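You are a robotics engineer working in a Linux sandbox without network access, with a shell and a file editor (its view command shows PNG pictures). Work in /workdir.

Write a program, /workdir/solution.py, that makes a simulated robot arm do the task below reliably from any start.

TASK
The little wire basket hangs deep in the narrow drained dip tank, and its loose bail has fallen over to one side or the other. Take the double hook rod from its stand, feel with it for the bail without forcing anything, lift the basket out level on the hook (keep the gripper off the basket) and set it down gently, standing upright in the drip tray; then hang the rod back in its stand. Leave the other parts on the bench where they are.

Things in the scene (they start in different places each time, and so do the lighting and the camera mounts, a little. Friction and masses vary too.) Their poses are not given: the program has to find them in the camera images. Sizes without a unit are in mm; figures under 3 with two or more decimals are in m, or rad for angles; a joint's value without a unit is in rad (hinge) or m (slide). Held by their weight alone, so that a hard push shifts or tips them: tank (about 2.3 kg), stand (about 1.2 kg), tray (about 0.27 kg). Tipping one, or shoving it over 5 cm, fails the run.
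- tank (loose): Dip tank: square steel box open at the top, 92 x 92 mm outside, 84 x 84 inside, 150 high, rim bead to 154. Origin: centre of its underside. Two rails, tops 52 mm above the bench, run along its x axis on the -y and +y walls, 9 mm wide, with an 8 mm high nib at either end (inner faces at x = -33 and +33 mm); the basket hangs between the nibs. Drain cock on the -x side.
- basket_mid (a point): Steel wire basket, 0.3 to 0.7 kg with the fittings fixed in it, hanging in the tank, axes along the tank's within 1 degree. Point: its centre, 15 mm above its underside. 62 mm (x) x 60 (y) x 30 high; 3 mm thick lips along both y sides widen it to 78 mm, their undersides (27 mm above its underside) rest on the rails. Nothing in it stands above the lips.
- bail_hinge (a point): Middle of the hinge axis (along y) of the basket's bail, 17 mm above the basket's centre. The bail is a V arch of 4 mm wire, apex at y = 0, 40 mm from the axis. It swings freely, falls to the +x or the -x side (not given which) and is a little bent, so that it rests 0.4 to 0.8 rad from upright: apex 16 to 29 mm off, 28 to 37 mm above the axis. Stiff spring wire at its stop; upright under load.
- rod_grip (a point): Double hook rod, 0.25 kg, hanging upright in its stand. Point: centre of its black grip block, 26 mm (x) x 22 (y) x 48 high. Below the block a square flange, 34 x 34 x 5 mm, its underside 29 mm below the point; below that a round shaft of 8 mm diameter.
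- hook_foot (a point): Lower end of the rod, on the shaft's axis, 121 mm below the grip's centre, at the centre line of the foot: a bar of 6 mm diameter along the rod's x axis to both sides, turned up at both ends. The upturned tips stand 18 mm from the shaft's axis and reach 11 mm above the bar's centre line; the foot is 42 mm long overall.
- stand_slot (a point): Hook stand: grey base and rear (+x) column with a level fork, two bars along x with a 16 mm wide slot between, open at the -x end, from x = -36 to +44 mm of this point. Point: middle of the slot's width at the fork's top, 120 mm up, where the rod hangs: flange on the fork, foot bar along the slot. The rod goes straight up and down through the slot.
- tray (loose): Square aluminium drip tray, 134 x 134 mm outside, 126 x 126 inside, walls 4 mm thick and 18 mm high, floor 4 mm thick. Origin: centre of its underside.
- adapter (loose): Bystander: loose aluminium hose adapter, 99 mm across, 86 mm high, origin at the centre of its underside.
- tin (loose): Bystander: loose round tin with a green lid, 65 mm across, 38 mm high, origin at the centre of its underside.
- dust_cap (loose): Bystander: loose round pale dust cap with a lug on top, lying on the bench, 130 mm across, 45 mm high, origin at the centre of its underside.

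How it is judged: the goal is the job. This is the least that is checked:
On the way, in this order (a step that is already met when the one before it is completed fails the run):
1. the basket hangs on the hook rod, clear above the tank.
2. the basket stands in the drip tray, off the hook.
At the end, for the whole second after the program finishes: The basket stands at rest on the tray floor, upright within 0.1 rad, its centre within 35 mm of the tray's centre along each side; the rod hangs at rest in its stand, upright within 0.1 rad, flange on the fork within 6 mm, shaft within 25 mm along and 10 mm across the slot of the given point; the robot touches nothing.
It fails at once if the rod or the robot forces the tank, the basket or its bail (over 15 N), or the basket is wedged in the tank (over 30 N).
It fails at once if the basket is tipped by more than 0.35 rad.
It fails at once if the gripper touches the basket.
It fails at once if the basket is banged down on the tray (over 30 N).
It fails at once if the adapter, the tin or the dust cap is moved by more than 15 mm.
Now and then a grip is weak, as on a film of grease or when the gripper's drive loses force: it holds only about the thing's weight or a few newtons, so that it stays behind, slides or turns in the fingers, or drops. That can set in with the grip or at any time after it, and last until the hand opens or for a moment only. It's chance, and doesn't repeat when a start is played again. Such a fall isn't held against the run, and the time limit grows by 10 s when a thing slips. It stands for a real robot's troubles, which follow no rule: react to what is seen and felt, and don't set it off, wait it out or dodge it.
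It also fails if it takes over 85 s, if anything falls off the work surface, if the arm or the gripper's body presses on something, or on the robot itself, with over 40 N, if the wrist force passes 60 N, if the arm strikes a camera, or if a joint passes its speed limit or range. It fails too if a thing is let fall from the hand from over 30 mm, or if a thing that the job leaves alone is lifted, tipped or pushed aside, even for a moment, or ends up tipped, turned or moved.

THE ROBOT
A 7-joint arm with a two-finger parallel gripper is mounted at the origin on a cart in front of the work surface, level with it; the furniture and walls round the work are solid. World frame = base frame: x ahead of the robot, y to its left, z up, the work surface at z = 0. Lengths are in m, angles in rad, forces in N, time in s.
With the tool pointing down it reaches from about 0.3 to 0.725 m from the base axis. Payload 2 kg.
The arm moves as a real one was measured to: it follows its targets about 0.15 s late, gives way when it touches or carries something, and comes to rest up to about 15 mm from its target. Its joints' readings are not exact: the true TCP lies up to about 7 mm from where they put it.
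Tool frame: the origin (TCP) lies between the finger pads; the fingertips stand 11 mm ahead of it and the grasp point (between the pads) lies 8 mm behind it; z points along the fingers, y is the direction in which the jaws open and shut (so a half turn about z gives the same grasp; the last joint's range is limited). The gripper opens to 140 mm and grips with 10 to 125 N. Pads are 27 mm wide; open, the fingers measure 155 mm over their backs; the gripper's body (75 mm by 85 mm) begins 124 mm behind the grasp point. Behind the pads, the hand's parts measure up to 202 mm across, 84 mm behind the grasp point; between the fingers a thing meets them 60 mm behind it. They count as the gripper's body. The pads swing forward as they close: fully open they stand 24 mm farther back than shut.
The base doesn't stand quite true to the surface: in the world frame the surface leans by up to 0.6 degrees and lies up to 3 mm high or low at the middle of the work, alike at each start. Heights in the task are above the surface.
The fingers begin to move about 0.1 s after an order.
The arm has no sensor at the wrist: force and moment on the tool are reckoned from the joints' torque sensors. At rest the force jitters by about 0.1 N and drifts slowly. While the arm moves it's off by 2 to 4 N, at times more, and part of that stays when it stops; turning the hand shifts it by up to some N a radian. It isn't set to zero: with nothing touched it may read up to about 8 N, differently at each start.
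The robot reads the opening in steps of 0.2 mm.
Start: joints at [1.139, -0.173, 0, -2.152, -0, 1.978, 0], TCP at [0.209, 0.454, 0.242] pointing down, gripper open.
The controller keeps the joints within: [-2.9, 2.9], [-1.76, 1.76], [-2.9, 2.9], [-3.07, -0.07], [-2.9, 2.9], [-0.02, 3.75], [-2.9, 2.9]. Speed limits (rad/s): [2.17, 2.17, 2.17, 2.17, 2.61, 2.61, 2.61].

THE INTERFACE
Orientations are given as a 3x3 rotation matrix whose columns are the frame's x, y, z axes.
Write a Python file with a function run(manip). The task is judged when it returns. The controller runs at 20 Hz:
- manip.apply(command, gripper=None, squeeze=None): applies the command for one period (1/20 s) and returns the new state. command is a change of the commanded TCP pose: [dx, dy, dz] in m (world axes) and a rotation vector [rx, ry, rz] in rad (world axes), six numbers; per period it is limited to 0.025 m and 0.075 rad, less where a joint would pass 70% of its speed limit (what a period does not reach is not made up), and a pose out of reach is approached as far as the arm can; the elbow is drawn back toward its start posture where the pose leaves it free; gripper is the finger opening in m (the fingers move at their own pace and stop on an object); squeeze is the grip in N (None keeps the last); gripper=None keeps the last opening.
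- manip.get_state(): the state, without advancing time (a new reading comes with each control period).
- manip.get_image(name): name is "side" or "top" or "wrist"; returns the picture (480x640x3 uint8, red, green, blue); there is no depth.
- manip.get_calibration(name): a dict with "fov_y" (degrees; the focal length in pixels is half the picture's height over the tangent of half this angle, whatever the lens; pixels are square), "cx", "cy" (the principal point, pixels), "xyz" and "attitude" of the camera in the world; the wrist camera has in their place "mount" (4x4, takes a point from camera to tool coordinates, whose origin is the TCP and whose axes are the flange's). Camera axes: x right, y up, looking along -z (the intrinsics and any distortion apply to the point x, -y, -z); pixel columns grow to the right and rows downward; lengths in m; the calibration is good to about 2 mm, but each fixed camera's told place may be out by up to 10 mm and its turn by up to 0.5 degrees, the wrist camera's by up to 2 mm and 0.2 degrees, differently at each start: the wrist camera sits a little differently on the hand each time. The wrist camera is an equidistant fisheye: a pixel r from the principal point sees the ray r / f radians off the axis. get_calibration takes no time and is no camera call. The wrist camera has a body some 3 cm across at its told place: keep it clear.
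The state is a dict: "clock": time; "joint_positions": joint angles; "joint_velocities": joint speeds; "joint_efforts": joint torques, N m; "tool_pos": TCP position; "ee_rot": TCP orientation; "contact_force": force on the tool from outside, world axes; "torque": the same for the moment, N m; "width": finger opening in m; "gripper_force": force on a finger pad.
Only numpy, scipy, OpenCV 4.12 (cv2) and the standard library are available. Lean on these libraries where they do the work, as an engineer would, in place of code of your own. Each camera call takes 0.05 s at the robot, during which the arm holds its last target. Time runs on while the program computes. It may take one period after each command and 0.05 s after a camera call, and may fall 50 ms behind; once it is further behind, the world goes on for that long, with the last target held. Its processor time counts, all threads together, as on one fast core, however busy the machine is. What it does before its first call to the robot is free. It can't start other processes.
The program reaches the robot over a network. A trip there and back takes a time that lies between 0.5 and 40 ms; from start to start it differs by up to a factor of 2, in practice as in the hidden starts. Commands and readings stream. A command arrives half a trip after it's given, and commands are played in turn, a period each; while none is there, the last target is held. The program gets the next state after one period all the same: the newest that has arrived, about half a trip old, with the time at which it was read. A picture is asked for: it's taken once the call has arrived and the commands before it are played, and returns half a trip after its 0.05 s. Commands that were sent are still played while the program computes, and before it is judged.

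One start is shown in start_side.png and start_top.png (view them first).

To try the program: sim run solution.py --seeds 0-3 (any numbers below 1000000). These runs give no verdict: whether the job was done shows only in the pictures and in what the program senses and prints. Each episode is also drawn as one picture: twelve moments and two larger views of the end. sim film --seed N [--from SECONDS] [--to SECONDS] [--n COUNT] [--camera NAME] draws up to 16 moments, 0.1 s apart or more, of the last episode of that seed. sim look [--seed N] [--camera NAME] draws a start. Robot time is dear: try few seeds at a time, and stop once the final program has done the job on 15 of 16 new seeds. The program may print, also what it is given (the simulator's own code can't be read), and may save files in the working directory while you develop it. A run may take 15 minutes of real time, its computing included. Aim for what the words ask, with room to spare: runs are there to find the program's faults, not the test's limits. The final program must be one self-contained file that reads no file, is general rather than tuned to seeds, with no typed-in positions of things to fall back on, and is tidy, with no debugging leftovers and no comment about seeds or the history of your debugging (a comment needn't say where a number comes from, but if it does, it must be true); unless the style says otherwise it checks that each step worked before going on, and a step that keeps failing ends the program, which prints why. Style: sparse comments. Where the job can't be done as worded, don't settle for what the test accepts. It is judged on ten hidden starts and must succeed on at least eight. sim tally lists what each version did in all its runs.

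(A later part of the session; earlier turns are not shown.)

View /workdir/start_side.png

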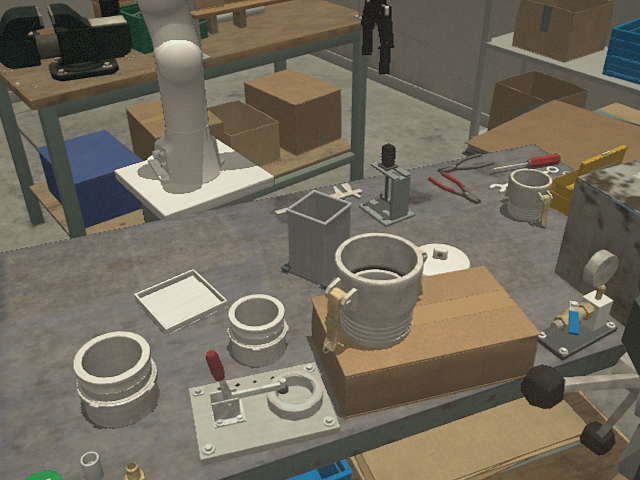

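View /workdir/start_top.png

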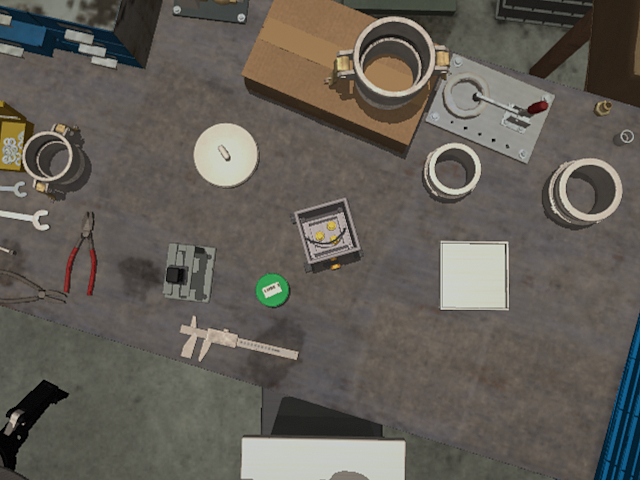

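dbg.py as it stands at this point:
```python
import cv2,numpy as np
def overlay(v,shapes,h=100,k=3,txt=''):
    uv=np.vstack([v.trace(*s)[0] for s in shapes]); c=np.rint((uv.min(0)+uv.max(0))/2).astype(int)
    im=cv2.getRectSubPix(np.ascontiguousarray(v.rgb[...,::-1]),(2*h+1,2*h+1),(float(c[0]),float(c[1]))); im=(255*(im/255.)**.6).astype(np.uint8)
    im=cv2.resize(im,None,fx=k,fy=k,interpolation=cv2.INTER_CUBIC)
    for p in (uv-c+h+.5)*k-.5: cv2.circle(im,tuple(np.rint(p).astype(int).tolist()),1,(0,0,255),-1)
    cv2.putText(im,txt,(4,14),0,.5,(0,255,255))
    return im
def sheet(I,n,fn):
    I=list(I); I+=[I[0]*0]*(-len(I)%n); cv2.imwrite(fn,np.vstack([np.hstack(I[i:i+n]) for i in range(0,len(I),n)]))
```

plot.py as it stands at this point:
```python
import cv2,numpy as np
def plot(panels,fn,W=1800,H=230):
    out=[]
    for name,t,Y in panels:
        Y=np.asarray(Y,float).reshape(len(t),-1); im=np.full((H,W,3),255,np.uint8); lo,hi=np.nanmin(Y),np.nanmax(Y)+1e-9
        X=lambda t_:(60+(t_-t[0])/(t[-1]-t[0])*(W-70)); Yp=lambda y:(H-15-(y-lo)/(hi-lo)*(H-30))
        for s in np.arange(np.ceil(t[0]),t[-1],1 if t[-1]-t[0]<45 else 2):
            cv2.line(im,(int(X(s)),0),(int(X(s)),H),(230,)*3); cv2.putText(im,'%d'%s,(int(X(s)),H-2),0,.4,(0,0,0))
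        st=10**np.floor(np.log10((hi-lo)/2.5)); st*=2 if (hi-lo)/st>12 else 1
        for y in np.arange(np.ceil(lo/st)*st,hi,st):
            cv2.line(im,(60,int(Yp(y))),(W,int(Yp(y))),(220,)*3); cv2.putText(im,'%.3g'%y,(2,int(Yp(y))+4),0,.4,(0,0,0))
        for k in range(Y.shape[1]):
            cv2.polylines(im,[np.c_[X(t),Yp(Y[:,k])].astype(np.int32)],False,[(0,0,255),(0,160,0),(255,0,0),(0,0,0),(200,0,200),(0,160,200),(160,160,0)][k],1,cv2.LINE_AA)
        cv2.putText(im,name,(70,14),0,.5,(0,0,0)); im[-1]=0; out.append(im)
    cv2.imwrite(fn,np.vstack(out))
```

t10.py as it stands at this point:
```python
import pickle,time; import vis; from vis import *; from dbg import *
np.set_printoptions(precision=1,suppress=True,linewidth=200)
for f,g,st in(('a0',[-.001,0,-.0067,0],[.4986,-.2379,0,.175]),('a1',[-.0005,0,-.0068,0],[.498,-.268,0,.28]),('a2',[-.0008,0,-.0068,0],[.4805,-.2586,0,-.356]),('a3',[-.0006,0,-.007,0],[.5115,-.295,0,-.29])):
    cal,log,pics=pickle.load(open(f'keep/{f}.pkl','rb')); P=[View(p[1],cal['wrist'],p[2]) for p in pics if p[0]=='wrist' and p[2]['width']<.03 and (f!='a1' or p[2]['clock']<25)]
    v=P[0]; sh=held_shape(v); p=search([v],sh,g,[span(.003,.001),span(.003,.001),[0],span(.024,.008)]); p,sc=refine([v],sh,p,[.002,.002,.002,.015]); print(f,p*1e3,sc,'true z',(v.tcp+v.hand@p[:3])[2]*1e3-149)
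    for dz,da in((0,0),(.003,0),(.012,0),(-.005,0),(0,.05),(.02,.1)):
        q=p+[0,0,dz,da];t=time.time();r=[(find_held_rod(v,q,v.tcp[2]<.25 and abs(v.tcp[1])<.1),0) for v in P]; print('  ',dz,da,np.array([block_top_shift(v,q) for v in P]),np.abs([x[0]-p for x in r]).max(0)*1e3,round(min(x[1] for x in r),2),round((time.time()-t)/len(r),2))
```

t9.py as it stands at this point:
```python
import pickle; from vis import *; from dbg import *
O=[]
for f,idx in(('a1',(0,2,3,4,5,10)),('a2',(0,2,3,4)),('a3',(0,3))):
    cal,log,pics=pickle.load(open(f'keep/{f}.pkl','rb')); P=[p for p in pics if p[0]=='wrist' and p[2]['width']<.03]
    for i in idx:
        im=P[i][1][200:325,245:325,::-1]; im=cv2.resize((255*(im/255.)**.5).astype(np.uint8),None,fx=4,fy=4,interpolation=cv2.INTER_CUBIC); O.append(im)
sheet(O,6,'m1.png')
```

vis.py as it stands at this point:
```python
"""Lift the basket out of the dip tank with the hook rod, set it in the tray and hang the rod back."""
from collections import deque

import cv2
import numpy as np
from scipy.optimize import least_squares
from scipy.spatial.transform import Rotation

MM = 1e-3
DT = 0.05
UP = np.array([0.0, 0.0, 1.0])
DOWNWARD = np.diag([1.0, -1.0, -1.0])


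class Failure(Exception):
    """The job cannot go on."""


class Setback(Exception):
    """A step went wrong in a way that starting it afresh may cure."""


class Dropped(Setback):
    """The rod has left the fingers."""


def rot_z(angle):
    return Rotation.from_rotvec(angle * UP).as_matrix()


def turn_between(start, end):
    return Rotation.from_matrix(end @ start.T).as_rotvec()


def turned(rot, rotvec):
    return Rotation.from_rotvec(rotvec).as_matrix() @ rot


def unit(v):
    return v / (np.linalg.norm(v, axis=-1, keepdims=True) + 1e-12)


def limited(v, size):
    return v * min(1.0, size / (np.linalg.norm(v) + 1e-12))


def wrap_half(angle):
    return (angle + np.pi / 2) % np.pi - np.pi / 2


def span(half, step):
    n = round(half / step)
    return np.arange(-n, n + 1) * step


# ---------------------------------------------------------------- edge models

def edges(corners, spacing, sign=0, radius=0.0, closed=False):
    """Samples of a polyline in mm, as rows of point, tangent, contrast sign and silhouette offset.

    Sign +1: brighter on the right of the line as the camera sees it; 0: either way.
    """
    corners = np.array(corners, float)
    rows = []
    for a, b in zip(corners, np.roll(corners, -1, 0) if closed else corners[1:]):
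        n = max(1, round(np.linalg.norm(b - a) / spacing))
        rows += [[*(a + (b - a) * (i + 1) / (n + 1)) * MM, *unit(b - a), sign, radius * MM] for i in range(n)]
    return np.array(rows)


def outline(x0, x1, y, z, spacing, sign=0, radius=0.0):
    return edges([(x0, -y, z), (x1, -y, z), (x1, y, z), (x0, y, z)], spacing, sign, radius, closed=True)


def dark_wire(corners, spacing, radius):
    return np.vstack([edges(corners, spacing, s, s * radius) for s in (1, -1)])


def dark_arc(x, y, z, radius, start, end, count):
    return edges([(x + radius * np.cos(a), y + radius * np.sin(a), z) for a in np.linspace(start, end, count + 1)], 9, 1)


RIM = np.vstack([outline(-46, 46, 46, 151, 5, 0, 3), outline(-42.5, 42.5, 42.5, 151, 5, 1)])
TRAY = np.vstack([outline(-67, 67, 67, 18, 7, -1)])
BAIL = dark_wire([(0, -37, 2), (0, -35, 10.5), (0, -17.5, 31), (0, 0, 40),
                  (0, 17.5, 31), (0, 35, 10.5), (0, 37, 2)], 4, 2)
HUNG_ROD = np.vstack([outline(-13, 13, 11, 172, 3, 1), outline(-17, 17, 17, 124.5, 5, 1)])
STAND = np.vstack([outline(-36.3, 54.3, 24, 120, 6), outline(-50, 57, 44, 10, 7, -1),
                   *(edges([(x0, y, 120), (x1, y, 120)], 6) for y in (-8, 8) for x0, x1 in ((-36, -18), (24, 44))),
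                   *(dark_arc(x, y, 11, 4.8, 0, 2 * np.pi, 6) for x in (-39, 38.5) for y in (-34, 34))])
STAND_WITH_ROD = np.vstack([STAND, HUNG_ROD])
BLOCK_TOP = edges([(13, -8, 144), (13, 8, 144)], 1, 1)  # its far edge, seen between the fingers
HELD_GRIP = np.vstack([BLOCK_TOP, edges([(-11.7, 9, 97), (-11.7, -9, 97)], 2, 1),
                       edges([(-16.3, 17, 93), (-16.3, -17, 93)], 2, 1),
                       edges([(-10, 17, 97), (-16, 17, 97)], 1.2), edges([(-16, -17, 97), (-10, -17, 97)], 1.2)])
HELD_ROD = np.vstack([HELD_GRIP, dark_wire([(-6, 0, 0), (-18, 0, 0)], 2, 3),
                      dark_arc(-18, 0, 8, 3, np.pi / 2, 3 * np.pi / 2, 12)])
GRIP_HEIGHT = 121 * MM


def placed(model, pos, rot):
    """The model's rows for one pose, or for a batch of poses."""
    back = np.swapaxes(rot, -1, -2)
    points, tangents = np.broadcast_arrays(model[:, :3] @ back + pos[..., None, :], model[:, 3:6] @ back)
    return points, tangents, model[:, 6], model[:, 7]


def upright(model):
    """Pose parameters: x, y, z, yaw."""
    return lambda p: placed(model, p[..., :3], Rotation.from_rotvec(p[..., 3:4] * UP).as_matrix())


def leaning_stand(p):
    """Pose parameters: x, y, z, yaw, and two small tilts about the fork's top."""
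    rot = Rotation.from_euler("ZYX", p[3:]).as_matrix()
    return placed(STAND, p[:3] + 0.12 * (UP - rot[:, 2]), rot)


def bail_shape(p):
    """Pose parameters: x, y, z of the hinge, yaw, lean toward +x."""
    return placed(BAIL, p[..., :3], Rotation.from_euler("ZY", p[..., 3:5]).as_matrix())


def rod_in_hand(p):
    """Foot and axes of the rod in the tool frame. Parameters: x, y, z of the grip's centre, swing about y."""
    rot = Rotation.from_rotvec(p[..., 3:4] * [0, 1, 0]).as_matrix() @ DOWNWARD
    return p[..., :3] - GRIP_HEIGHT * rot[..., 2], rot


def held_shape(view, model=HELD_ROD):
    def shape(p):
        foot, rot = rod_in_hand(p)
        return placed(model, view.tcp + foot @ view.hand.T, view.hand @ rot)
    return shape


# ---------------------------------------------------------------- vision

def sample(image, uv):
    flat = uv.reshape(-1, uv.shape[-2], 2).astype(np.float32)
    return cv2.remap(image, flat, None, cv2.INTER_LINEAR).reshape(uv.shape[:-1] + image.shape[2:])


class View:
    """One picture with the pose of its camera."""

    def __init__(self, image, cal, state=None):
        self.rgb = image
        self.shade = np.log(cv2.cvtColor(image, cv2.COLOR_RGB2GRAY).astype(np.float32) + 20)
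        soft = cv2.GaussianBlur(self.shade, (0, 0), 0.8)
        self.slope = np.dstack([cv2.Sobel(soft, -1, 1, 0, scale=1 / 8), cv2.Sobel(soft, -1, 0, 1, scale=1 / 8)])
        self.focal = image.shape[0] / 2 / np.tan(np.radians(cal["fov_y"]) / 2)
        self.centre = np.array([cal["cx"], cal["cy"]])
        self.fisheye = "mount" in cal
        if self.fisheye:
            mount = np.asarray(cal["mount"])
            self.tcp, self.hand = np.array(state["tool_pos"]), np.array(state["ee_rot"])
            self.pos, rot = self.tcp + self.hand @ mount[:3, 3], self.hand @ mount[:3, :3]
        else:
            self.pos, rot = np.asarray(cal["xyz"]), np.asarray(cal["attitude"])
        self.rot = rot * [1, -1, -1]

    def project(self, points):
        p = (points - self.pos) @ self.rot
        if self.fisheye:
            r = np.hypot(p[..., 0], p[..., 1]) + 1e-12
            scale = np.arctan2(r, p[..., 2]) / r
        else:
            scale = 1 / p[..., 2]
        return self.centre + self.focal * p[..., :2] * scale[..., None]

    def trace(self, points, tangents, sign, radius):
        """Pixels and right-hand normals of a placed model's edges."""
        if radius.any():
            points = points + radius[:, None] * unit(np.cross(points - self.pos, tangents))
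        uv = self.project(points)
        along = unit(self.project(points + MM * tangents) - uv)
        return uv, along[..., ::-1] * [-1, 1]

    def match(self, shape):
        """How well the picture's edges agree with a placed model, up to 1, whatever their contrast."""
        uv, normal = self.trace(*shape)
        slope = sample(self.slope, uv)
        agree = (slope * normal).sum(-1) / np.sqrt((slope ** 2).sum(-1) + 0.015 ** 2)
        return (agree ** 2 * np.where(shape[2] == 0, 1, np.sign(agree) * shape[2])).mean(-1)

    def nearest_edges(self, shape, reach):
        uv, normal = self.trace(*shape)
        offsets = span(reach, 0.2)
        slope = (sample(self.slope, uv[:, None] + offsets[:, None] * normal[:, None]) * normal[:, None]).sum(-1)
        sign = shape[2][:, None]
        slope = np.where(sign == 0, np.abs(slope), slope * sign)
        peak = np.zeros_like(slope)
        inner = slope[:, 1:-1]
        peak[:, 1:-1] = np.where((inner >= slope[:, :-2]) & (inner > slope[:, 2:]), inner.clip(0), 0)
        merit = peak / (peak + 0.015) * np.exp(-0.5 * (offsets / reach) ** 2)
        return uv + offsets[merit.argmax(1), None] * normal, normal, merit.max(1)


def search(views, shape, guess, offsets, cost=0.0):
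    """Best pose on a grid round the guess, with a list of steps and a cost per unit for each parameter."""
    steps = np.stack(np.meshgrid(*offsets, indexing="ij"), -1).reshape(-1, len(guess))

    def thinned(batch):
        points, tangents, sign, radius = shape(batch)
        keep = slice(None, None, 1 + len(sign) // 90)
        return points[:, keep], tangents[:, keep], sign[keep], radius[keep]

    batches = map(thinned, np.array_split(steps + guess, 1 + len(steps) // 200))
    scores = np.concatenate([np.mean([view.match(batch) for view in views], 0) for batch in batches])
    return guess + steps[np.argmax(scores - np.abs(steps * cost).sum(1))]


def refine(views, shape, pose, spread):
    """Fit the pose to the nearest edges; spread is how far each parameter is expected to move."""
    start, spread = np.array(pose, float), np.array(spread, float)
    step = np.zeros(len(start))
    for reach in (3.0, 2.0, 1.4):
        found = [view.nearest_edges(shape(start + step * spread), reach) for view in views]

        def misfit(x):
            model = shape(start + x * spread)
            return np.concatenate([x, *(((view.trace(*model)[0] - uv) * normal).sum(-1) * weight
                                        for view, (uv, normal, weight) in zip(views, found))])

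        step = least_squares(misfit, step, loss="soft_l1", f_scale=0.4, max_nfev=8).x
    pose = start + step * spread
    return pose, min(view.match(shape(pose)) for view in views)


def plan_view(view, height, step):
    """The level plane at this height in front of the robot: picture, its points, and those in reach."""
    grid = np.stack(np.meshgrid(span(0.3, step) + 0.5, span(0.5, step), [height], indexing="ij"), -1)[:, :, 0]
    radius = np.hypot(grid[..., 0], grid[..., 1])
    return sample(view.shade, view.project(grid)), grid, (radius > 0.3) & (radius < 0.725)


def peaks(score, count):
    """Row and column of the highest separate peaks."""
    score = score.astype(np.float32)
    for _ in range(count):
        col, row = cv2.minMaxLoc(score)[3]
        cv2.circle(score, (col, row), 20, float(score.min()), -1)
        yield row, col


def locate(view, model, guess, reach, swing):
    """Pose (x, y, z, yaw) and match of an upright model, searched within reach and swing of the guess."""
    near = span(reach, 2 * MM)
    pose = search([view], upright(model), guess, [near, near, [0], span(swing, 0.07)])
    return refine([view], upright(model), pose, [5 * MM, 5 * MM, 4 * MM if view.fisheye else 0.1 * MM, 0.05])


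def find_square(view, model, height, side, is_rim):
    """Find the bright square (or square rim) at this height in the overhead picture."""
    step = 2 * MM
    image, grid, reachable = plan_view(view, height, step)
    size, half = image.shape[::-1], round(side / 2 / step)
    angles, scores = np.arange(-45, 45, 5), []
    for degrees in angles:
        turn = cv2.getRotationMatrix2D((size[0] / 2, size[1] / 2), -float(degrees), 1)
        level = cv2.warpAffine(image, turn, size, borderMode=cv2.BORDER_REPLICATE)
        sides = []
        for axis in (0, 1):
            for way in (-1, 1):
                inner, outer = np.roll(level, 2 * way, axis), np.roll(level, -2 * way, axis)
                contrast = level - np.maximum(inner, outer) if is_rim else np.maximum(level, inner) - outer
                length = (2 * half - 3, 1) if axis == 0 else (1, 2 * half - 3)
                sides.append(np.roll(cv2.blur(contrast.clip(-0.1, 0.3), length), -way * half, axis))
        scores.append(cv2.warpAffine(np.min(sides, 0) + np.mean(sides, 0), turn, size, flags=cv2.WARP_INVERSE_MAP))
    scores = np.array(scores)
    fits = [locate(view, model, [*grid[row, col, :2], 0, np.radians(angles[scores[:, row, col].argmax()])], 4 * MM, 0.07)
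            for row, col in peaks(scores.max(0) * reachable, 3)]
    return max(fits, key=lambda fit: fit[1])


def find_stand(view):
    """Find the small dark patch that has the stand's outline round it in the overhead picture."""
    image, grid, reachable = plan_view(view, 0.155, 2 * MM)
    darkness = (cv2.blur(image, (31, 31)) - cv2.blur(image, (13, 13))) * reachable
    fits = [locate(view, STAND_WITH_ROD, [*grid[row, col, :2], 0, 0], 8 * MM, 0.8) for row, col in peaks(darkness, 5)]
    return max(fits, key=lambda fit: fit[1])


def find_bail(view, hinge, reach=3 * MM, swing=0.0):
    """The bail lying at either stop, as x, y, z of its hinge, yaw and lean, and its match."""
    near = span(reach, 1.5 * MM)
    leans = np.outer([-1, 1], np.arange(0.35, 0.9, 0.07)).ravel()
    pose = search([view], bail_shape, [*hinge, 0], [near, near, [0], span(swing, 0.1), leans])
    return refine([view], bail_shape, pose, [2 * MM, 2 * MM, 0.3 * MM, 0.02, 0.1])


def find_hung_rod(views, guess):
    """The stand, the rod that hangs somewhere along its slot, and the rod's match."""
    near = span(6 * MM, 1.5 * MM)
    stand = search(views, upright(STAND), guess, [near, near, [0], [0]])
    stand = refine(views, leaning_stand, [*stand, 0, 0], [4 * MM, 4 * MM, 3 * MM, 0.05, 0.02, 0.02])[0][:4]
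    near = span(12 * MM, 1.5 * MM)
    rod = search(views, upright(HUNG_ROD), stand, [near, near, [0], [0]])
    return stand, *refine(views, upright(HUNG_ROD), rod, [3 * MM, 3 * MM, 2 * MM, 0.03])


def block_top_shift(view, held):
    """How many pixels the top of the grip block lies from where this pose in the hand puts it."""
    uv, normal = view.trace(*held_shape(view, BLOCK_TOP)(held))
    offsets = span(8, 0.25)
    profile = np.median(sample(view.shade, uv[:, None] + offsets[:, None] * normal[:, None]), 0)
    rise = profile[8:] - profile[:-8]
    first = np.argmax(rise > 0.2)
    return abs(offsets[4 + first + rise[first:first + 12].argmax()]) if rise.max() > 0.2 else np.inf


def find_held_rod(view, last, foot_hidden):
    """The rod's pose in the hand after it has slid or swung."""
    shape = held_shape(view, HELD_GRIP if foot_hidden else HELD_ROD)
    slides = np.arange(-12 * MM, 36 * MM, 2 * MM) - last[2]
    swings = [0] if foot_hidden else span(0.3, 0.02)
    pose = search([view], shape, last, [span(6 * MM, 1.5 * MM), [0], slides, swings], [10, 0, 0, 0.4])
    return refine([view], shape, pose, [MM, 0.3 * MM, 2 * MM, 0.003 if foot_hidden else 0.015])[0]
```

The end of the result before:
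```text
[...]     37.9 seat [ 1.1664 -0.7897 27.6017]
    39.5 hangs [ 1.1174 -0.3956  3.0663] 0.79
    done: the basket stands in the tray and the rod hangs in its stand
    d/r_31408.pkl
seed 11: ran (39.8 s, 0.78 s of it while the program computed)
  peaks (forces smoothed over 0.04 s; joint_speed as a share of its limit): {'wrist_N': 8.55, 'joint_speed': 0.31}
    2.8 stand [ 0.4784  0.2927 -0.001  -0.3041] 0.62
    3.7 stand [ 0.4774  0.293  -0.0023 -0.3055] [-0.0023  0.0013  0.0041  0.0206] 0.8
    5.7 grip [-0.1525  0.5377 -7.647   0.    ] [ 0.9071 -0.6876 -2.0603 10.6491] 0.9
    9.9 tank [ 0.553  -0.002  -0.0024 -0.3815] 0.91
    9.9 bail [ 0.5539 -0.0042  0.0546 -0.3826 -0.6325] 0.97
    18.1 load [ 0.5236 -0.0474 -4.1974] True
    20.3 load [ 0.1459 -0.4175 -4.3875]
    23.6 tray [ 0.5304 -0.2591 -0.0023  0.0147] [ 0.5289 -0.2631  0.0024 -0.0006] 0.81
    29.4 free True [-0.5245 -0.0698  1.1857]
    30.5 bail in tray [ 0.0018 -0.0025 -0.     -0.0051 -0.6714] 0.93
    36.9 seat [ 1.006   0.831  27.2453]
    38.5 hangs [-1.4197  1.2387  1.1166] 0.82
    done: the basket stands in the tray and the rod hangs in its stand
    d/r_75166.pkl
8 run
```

```bash
cd /workdir; for p in 4:95898 5:92213 6:15171 7:87913 8:37429 9:66627 10:31408 11:75166 1:19921 2:27384 3:25287; do cp d/r_${p#*:}.pkl keep/b${p%:*}.pkl; done; grep -E "^seed|held|shift [1-9i]" o.txt | grep -v drawn | head -50
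cat > t9.py <<'E'
import pickle; from vis import *; from dbg import *
O=[]
for f,idx in(('b5',(0,2,3,4,12,13)),('b6',(0,5,6,7,8,9)),('b7',(0,4,5,6,9,10))):
    cal,log,pics=pickle.load(open(f'keep/{f}.pkl','rb')); P=[p for p in pics if p[0]=='wrist' and p[2]['width']<.03]
    for i in idx:
        im=P[i][1][195:335,245:325,::-1]; im=cv2.resize((255*(im/255.)**.5).astype(np.uint8),None,fx=3.5,fy=3.5,interpolation=cv2.INTER_CUBIC); cv2.putText(im,'%.1f'%P[i][2]['clock'],(4,14),0,.5,(0,255,255));O.append(im)
sheet(O,6,'m1.png')
E
python3 t9.py
```

View /workdir/m1.png

```text
seed 4: ran (42.68 s, 1.21 s of it while the program computed)
    12.5 held [  0.9677  -0.0732   2.559  -11.961 ]
    35.7 held [ 0.3642  0.177   0.9653 -3.3699]
seed 5: ran (87.86 s, 1.9 s of it while the program computed)
    11.1 held [ 5.9691  0.144  10.0886 73.0659]
    12.8 held [ -4.9687  -0.2089  -7.5416 -81.5773]
    27.1 held [ 6.2077 -0.1655 10.507  76.3381]
    28.8 held [ -6.3887  -0.0724 -10.9866 -73.8439]
    40.6 shift 2.0
    40.6 held [ 0.8379 -0.0672  4.0842  2.1654]
    40.7 held [ 0.0454  0.0784  0.1753 -0.4744]
    54.7 held [ 6.0584 -0.0872 10.2245 75.6746]
    56.4 held [ -5.8672  -0.0077  -9.7339 -76.7874]
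    70.4 held [ 5.7898  0.0483  9.3251 79.1885]
    72.2 held [ -5.0947  -0.0262  -6.8243 -85.6851]
    86.4 held [ 4.8295  0.2695  7.1493 85.1792]
seed 6: ran (42.23 s, 1.28 s of it while the program computed)
    11.3 held [ 0.4381 -0.0228  1.2596 -4.9326]
    25.5 shift 5.0
    25.5 held [ 0.3438 -0.0764  1.1371 -0.7293]
    35.5 held [ 0.1175  0.1505  0.821  -0.1107]
seed 7: ran (88.68 s, 1.82 s of it while the program computed)
    12.0 held [ 0.3492 -0.7398  0.6988 -5.2689]
    20.2 shift 1.75
    20.2 held [ 1.1226 -0.5854  4.6599  0.3685]
    27.4 held [-0.0396 -0.1437 -0.2506  2.7472]
    42.1 shift 4.0
    42.1 held [-0.0166 -0.0264  5.3969 -0.2883]
    44.0 held [ 0.0052 -0.0708 -0.0818  0.9387]
    58.7 held [ 0.2209  0.0143  0.5588 -1.2585]
    81.7 held [ 0.4289  0.0283  1.1467 -3.1849]
seed 8: ran (40.98 s, 1.04 s of it while the program computed)
    10.6 held [ 0.9899  0.0718  2.5084 -7.1808]
    34.2 held [0.0821 0.0939 0.3387 0.1715]
seed 9: ran (42.86 s, 1.18 s of it while the program computed)
    11.7 held [0.2382 0.0844 1.2073 2.5588]
    35.6 held [ 0.3386 -0.0118  1.6397 -1.1328]
seed 10: ran (40.91 s, 0.81 s of it while the program computed)
    11.7 held [ 0.9605  0.4979  2.4737 -9.216 ]
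    34.0 held [ 0.6891  0.2931  1.6151 -4.3109]
seed 11: ran (39.8 s, 0.78 s of it while the program computed)
    9.9 held [ 0.1185 -0.2188  0.2919 -1.0802]
    33.0 held [ 0.0005 -0.1569  0.0418 -0.5697]
```

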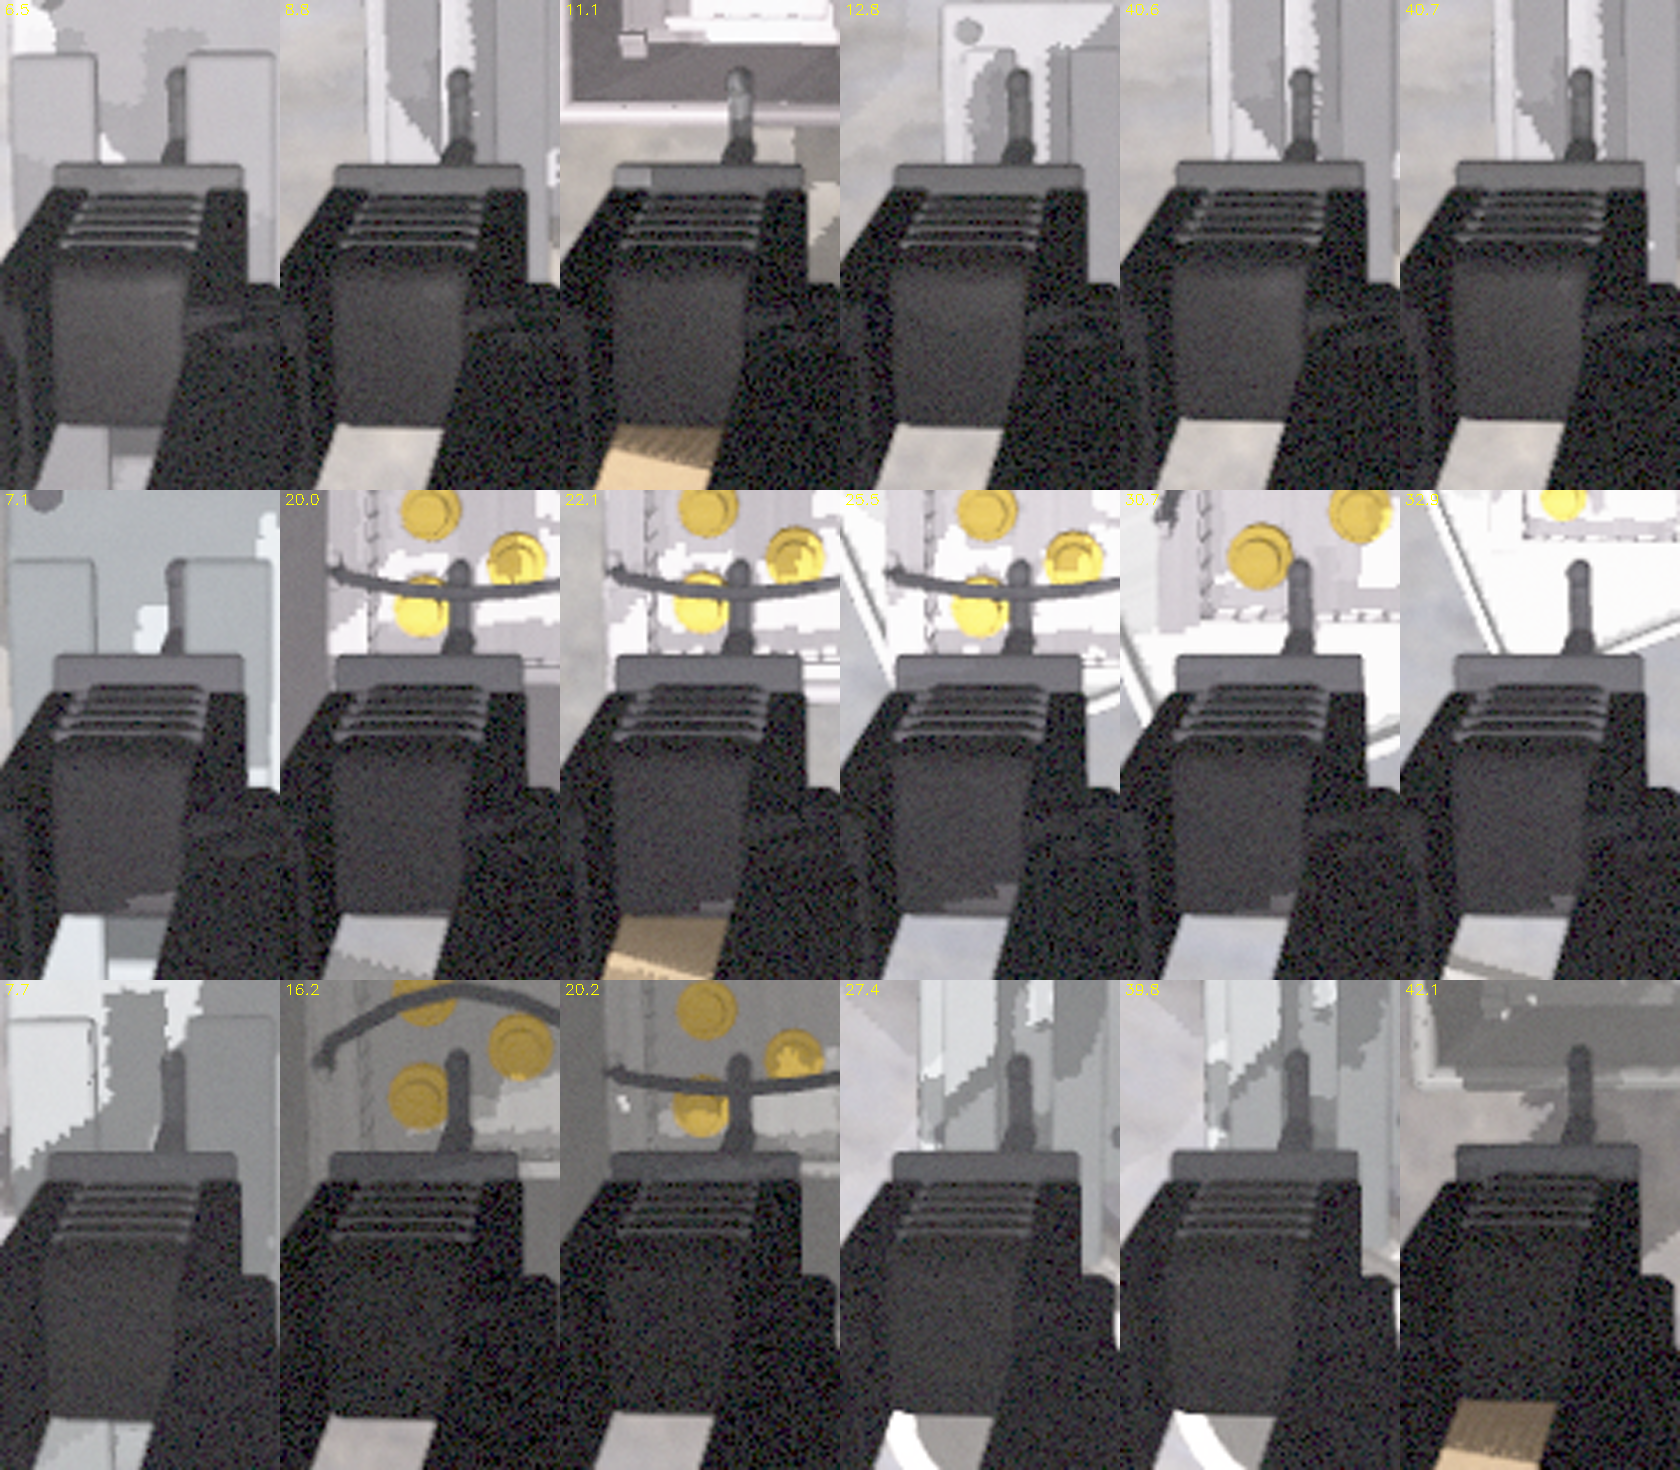

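```bash
cd /workdir; cat > t12.py <<'E'
import pickle,numpy as np; from plot import *
P=[]
for f,a,b in(('b7',5,47),('b5',35,48)):
    cal,log,pics=pickle.load(open(f'keep/{f}.pkl','rb')); log=[l for l in log if a<l[3]['clock']<b]; g=lambda k:np.array([l[3][k] for l in log]); t=g('clock')
    P+=[('gf',t,g('gripper_force')),('w',t,(g('width')*1e3).clip(19,23)),('F',t,g('contact_force'))]
plot(P,'m2.png',H=200)
for i in range(1,12):
    cal,log,pics=pickle.load(open(f'keep/b{i}.pkl','rb')); g=lambda k:np.array([l[3][k] for l in log]); w=g('width');h=np.convolve(w<.023,np.ones(9),'same')>8.5
    f=g('gripper_force'); print(i,np.unique((w[h]*1e3).round(1)),f[h].min().round(1),f[h].max().round(1),g('clock')[h&(f<70)].round(1))
E
python3 t12.py
```

View /workdir/m2.png

```text
1 [20.1] 78.8 79.6 []
2 [20.3] 78.9 79.7 []
3 [20.1] 78.7 79.7 []
4 [20.1] 78.5 79.5 []
5 [19.6 20.1 20.3 21.3] 28.2 106.0 [38.3 38.3 38.4 38.4 38.5 38.5 38.6 38.6 38.7 38.7 38.8 38.8 38.9 38.9
 39.  39.1 39.1 39.2 39.2 39.3 39.3 39.4 39.4]
6 [20.1] 78.5 79.2 []
7 [19.6 20.1 20.3 20.6 20.8 21.3] 22.7 84.9 [ 7.9  7.9  8.   8.   8.1  8.1  8.2  8.2  8.3  8.3  8.4  8.4  8.6  8.6
  8.6  8.7  8.8  8.8  8.8  8.9  9.   9.   9.   9.1  9.2  9.2  9.2  9.3
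  9.4  9.4  9.4  9.5  9.6  9.6  9.6  9.7  9.8  9.8  9.8  9.9 10.  10.1
 10.1 10.2 10.2 10.3 10.3 10.4 10.4 10.5 10.5 10.6 10.6 10.7 10.7 10.8
 10.8 10.9 10.9 11.  11.  11.1 11.1 11.2 11.2 11.3 11.3 11.4 11.4 11.5
 11.5 11.6 11.6 11.7 11.7 11.8 11.8 11.9 11.9 12.2 12.3 12.3 12.4 12.4
 12.5 12.5 12.6 12.6 12.7 12.7 12.8 12.8 12.9 12.9 13.  13.  13.1 13.1
 13.2 13.2 13.3 13.3 13.4 13.4 13.5 13.5 13.6 13.6 13.7 13.7 13.8 13.8
 13.9 13.9 14.  14.  14.1 14.1 14.2 14.2 14.3 14.3 14.4 14.4 14.5 14.5
 14.6 14.6 14.7 14.7 14.8 14.8 14.9 14.9 15.  15.  15.1 15.1 15.2 15.2
 15.3 15.3 15.4 15.4 15.5 15.5 15.6 15.6 15.7 15.7 15.8 15.8 15.9 15.9
 16.  16.  16.1 16.1 16.2 16.3 16.3 16.4 16.4 16.5 16.5 16.6 16.6 16.7
 16.7 16.8 16.8 16.9 16.9 17.  17.  17.1 17.1 17.2 17.2 17.3 17.3 17.4
 17.4 17.5 17.5 17.6 17.6 17.7 17.7 17.8 17.8 17.9 17.9 18.  18.  18.1
 18.1 18.2 18.2 18.3 18.3 18.4 18.4 18.5 18.5 18.6 18.6 18.7 18.7 18.8
 18.8 18.9 18.9 19.  19.  19.1 19.1 19.2 19.2 19.3 19.3 19.4 19.4 19.5
 41.2 41.2]
8 [20.1] 78.4 79.2 []
9 [20.1] 78.6 79.8 []
10 [20.1 20.3] 78.0 79.1 []
11 [19.8] 78.7 79.5 []
```

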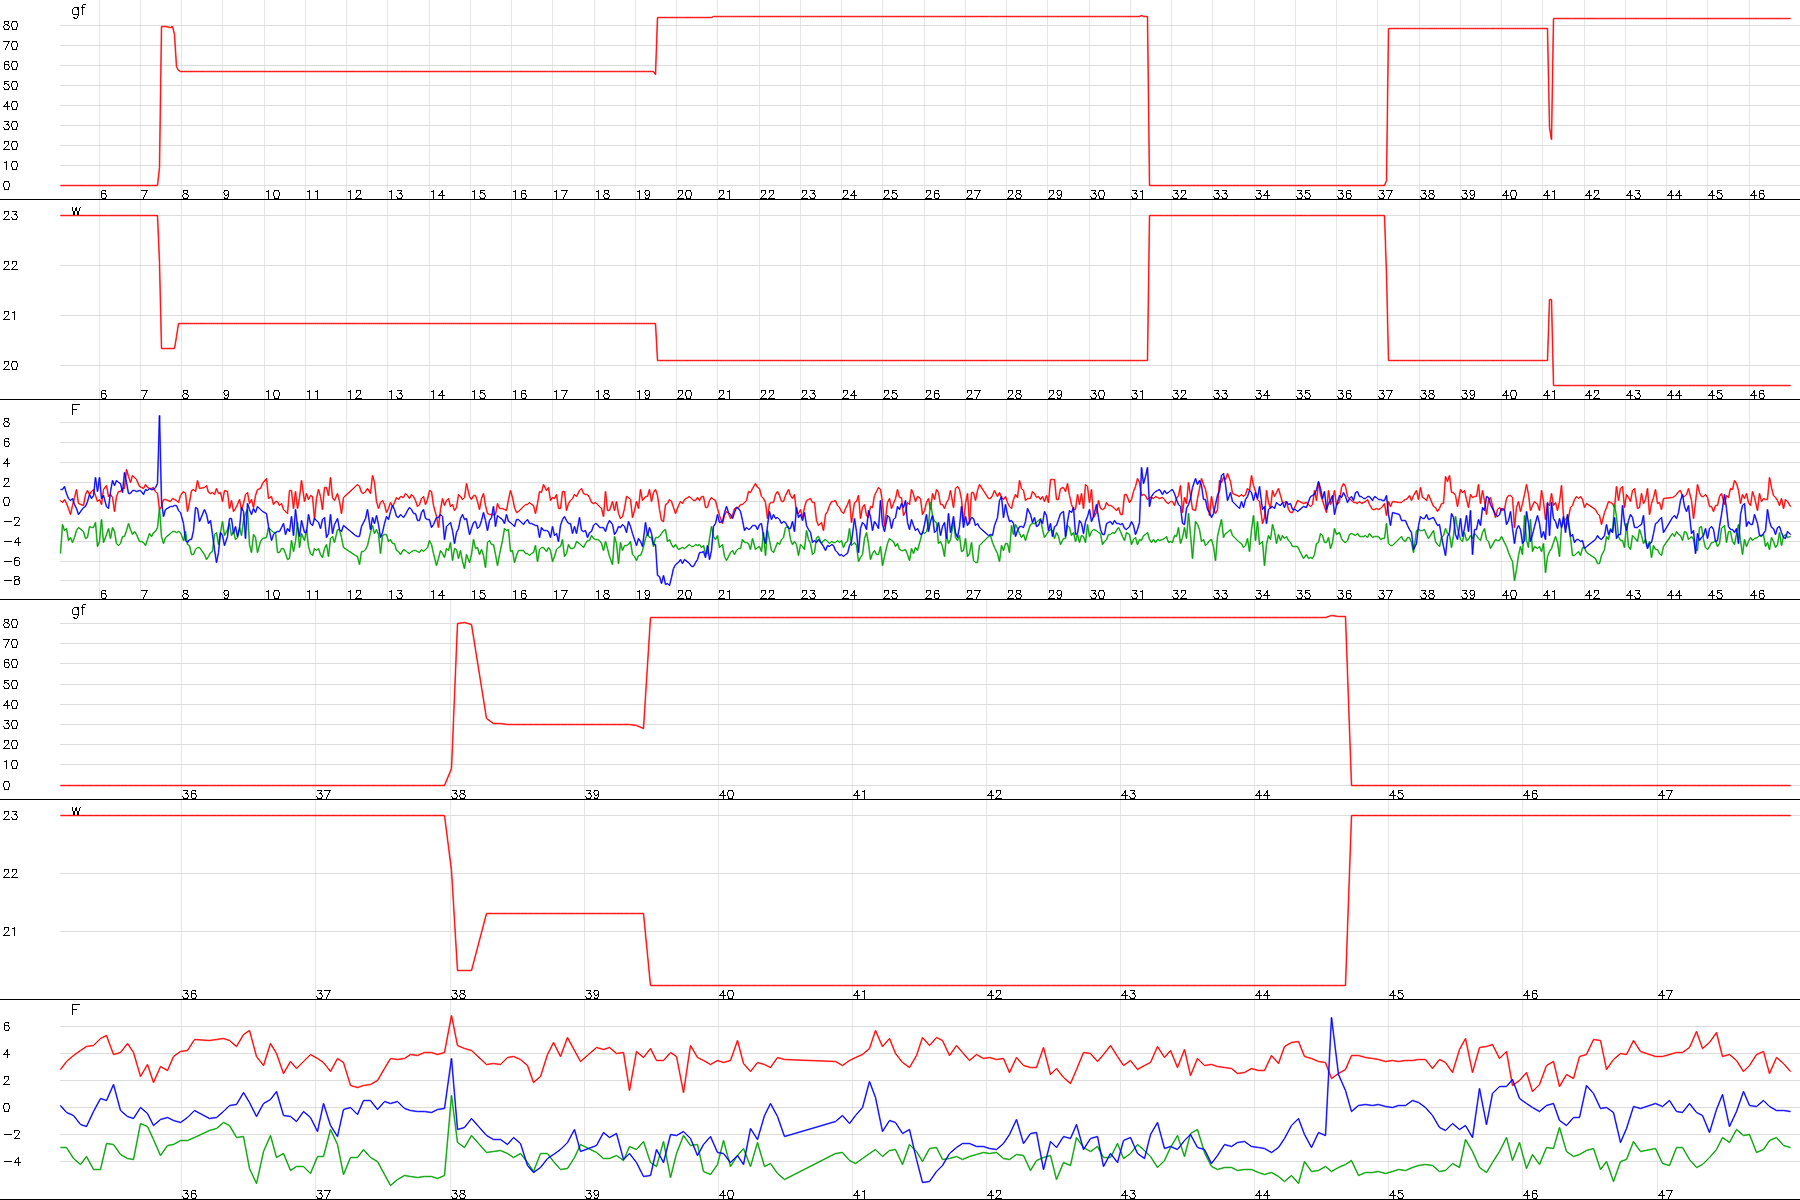

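```bash
cd /workdir; python3 - <<'E'
s=open('vis.py').read()
a=s.index('def held_shape');b=s.index('# ---------------------------------------------------------------- vision')
s=s[:a]+'''def in_hand(model):
    return lambda p: placed(model, *rod_in_hand(p))


'''+s[b:]
s=s.replace('''    """One picture with the pose of its camera."""''','''    """One picture with its camera's pose: in the world, or for the wrist camera without a state, on the hand."""''')
s=s.replace('''            self.tcp, self.hand = np.array(state["tool_pos"]), np.array(state["ee_rot"])
            self.pos, rot = self.tcp + self.hand @ mount[:3, 3], self.hand @ mount[:3, :3]
''','''            tcp, hand = (state["tool_pos"], state["ee_rot"]) if state else (np.zeros(3), np.eye(3))
            self.pos, rot = tcp + hand @ mount[:3, 3], hand @ mount[:3, :3]
''').replace("        self.rgb = image\n","        self.rgb = image #DEV\n")
s=s.replace('''HELD_ROD = np.vstack([HELD_GRIP, dark_wire([(-6, 0, 0), (-18, 0, 0)], 2, 3),
                      dark_arc(-18, 0, 8, 3, np.pi / 2, 3 * np.pi / 2, 12)])''','''HELD_ROD = np.vstack([HELD_GRIP, dark_wire([(-6, 0, 0), (-18, 0, 0)], 2, 3),
                      dark_arc(-18, 0, 8, 3, np.pi / 2, 3 * np.pi / 2, 12)])''')
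a=s.index('def block_top_shift')
s=s[:a]+'''def rod_stays(view, held):
    """Whether the dark top of the grip block still ends where this pose in the hand puts it."""
    uv, normal = view.trace(*in_hand(BLOCK_TOP)(held))
    profile = np.median(sample(view.shade, uv[:, None] + span(3.5, 0.25)[:, None] * normal[:, None]), 0)
    rise = profile[8:] - profile[:-8]
    NOTE('stay',span(2.5, 0.25)[rise.argmax()],rise.max(),np.exp(profile[:8].min())-20)
    return rise.max() > 0.15 and abs(span(2.5, 0.25)[rise.argmax()]) < 1.4 and profile[:8].min() < np.log(20 + 70)


def find_gripped_rod(view, guess):
    """The rod's pose in the hand just after the grasp, when it is known to hang straight."""
    shape = in_hand(HELD_ROD)
    pose = search([view], shape, guess, [span(4 * MM, MM), span(4 * MM, MM), span(8 * MM, MM), [0]])
    return refine([view], shape, pose, [2 * MM, 2 * MM, 2 * MM, 0.0005])


def find_slipped_rod(view, last, foot_hidden):
    """The rod's pose in the hand after it has slid or swung."""
    shape = in_hand(HELD_GRIP if foot_hidden else HELD_ROD)
    slides = np.arange(-12 * MM, 36 * MM, 1.5 * MM) - last[2]
    swings = [0] if foot_hidden else span(0.3, 0.02)
    pose = search([view], shape, last, [span(3 * MM, MM), [0], slides, swings], [25, 0, 0, 0.8])
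    return refine([view], shape, pose, [0.2 * MM, 0.3 * MM, 2 * MM, 0.0005 if foot_hidden else 0.004])[0]
'''
open('vis.py','w').write(s)
E
cat > t10.py <<'E'
import pickle,time; import vis; from vis import *; from dbg import *
np.set_printoptions(precision=1,suppress=True,linewidth=220)
L=[];vis.NOTE=lambda *a:L.append(a[1:])
for i in range(1,12):
    cal,log,pics=pickle.load(open(f'keep/b{i}.pkl','rb')); G=[[]]; W=[p for p in pics if p[0]=='wrist']
    for k,p in enumerate(W):
        if p[2]['width']<.03: G[-1].append(k)
        elif G[-1]: G.append([])
    for g in [g for g in G if g]:
        P=[View(W[k][1],cal['wrist']) for k in g]; st=W[g[0]][2]
        p,sc=find_gripped_rod(P[0],[0,0,-.007,0]); L.clear(); r=[rod_stays(v,p) for v in P]; A=np.array(L)
        fits=np.array([find_slipped_rod(v,p,W[k][2]['tool_pos'][2]<.245 and abs(W[k][2]['tool_pos'][1])<.1)-p for v,k in zip(P,g)])
        print(i,p*1e3,round(sc,2),'z %.1f'%((st['tool_pos']+st['ee_rot']@p[:3])[2]*1e3-149),''.join('.' if x else 'M' for x in r),'maxshift',abs(A[r,0]).max(),'minrise %.2f dark %.0f'%(A[r,1].min(),A[r,2].max()),'dz',fits[:,2]*1e3,'sw',abs(fits[:,3]).max().round(3),'missed',sum(rod_stays(v,p-[0,0,d,0]) for v in P for d in(.005,.01,.02,.03)))
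E
python3 t10.py
```

```text
1 [-0.3  1.3 -8.  -0.1] 0.86 z 2.6 ........... maxshift 0.5 minrise 0.71 dark 25 dz [ 0.2  0.1  0.7 -0.1 -0.1  0.2 -0.2 -0.  -0.1  0.2  0.3] sw 0.005 missed 0
2 [ 0.6 -0.4 -9.7  0.1] 0.84 z 0.9 ........... maxshift 0.75 minrise 0.74 dark 20 dz [ 0.1  0.4 -0.2 -2.2  0.1  0.7 -0.2 -0.2  0.6 -0.2 -0.2] sw 0.006 missed 0
3 [ 0.8  0.9 -6.   0. ] 0.87 z 1.3 ........... maxshift 0.25 minrise 0.68 dark 24 dz [0.1 0.1 0.1 0.1 0.2 0.2 0.1 0.2 0.2 0.3 0.2] sw 0.001 missed 0
4 [ 1.7  0.9 -3.9  0. ] 0.83 z -1.6 ........... maxshift 0.25 minrise 0.50 dark 28 dz [ 0.1  0.1  0.   0.2  0.   0.1 -0.   0.1  0.1  0.   0.1] sw 0.003 missed 0
5 [-0.5 -0.1 -5.8  0. ] 0.84 z -4.9 ..... maxshift 0.5 minrise 0.52 dark 23 dz [ 0.1  0.3 -0.1 -6.  -0.1] sw 0.145 missed 1
5 [-1.6 -0.6 -8.6  0. ] 0.74 z -4.1 ..... maxshift 0.0 minrise 0.55 dark 22 dz [-0.1 -0.1 -2.7 -0.1  0. ] sw 0.014 missed 1
5 [-1.7 -0.8 -8.6  0.1] 0.86 z -4.1 ..MM maxshift 0.5 minrise 0.54 dark 22 dz [ 0.  -0.   1.8  1.8] sw 0.015 missed 1
5 [-1.6 -0.8 -8.8  0.1] 0.85 z -3.9 ..... maxshift 0.0 minrise 0.59 dark 24 dz [-0.   0.1  0.   0.1  0. ] sw 0.004 missed 1
5 [-1.7 -1.3 -8.3  0. ] 0.81 z -4.0 ..... maxshift 0.75 minrise 0.48 dark 22 dz [-2.6  0.7  0.6  0.1  0.8] sw 0.012 missed 1
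5 [-1.1  3.5 -6.2 -0. ] 0.75 z -5.5 .... maxshift 0.0 minrise 0.58 dark 22 dz [-0.   0.1  2.3  5. ] sw 0.021 missed 0
6 [-0.4 -0.6 -5.6  0. ] 0.87 z -2.0 ........... maxshift 0.75 minrise 0.47 dark 29 dz [-0.   0.   0.8 -0.1  0.4  0.8 -0.2  0.1  0.3  0.3  0.7] sw 0.005 missed 0
7 [ 0.   0.7 -9.5 -0. ] 0.87 z 2.8 .....MM maxshift 0.5 minrise 0.57 dark 16 dz [-0.   0.7  0.3 -0.3  0.6  3.4  1.9] sw 0.009 missed 1
7 [ 0.6  0.  -6.4 -0. ] 0.86 z 1.8 ...MM maxshift 0.0 minrise 0.95 dark 15 dz [0.1 0.3 0.2 5.5 5.4] sw 0.003 missed 0
7 [-0.6 -0.1 -9.  -0. ] 0.88 z 3.1 ........... maxshift 0.25 minrise 0.73 dark 15 dz [0.1 0.1 0.2 0.2 0.2 0.2 0.1 0.3 0.2 0.2 0.2] sw 0.001 missed 0
8 [-0.2  1.  -5.6  0. ] 0.86 z -2.7 ........... maxshift 0.0 minrise 0.82 dark 21 dz [ 0.1  0.1 -2.6  0.2  0.1  0.5 -0.   0.1  0.1  0.   0. ] sw 0.015 missed 1
9 [-1.1 -1.  -8.4 -0. ] 0.87 z 0.4 M.......... maxshift 0.75 minrise 0.44 dark 48 dz [0.2 0.9 1.  0.7 0.8 0.7 1.1 1.2 1.3 0.8 1. ] sw 0.005 missed 1
10 [-0.4  0.6 -8.6 -0. ] 0.84 z 2.0 ........... maxshift 0.25 minrise 1.04 dark 20 dz [ 0.1  0.1 -1.   0.9  0.4  0.2 -0.2  1.   1.5  1.2  0.1] sw 0.007 missed 0
11 [ 1.6 -0.4 -0.   0. ] 0.9 z -5.8 ........... maxshift 0.0 minrise 0.60 dark 29 dz [-0.   0.  -0.1 -0.   0.1  0.1  0.1  0.   0.1  0.  -0. ] sw 0.003 missed 0
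```

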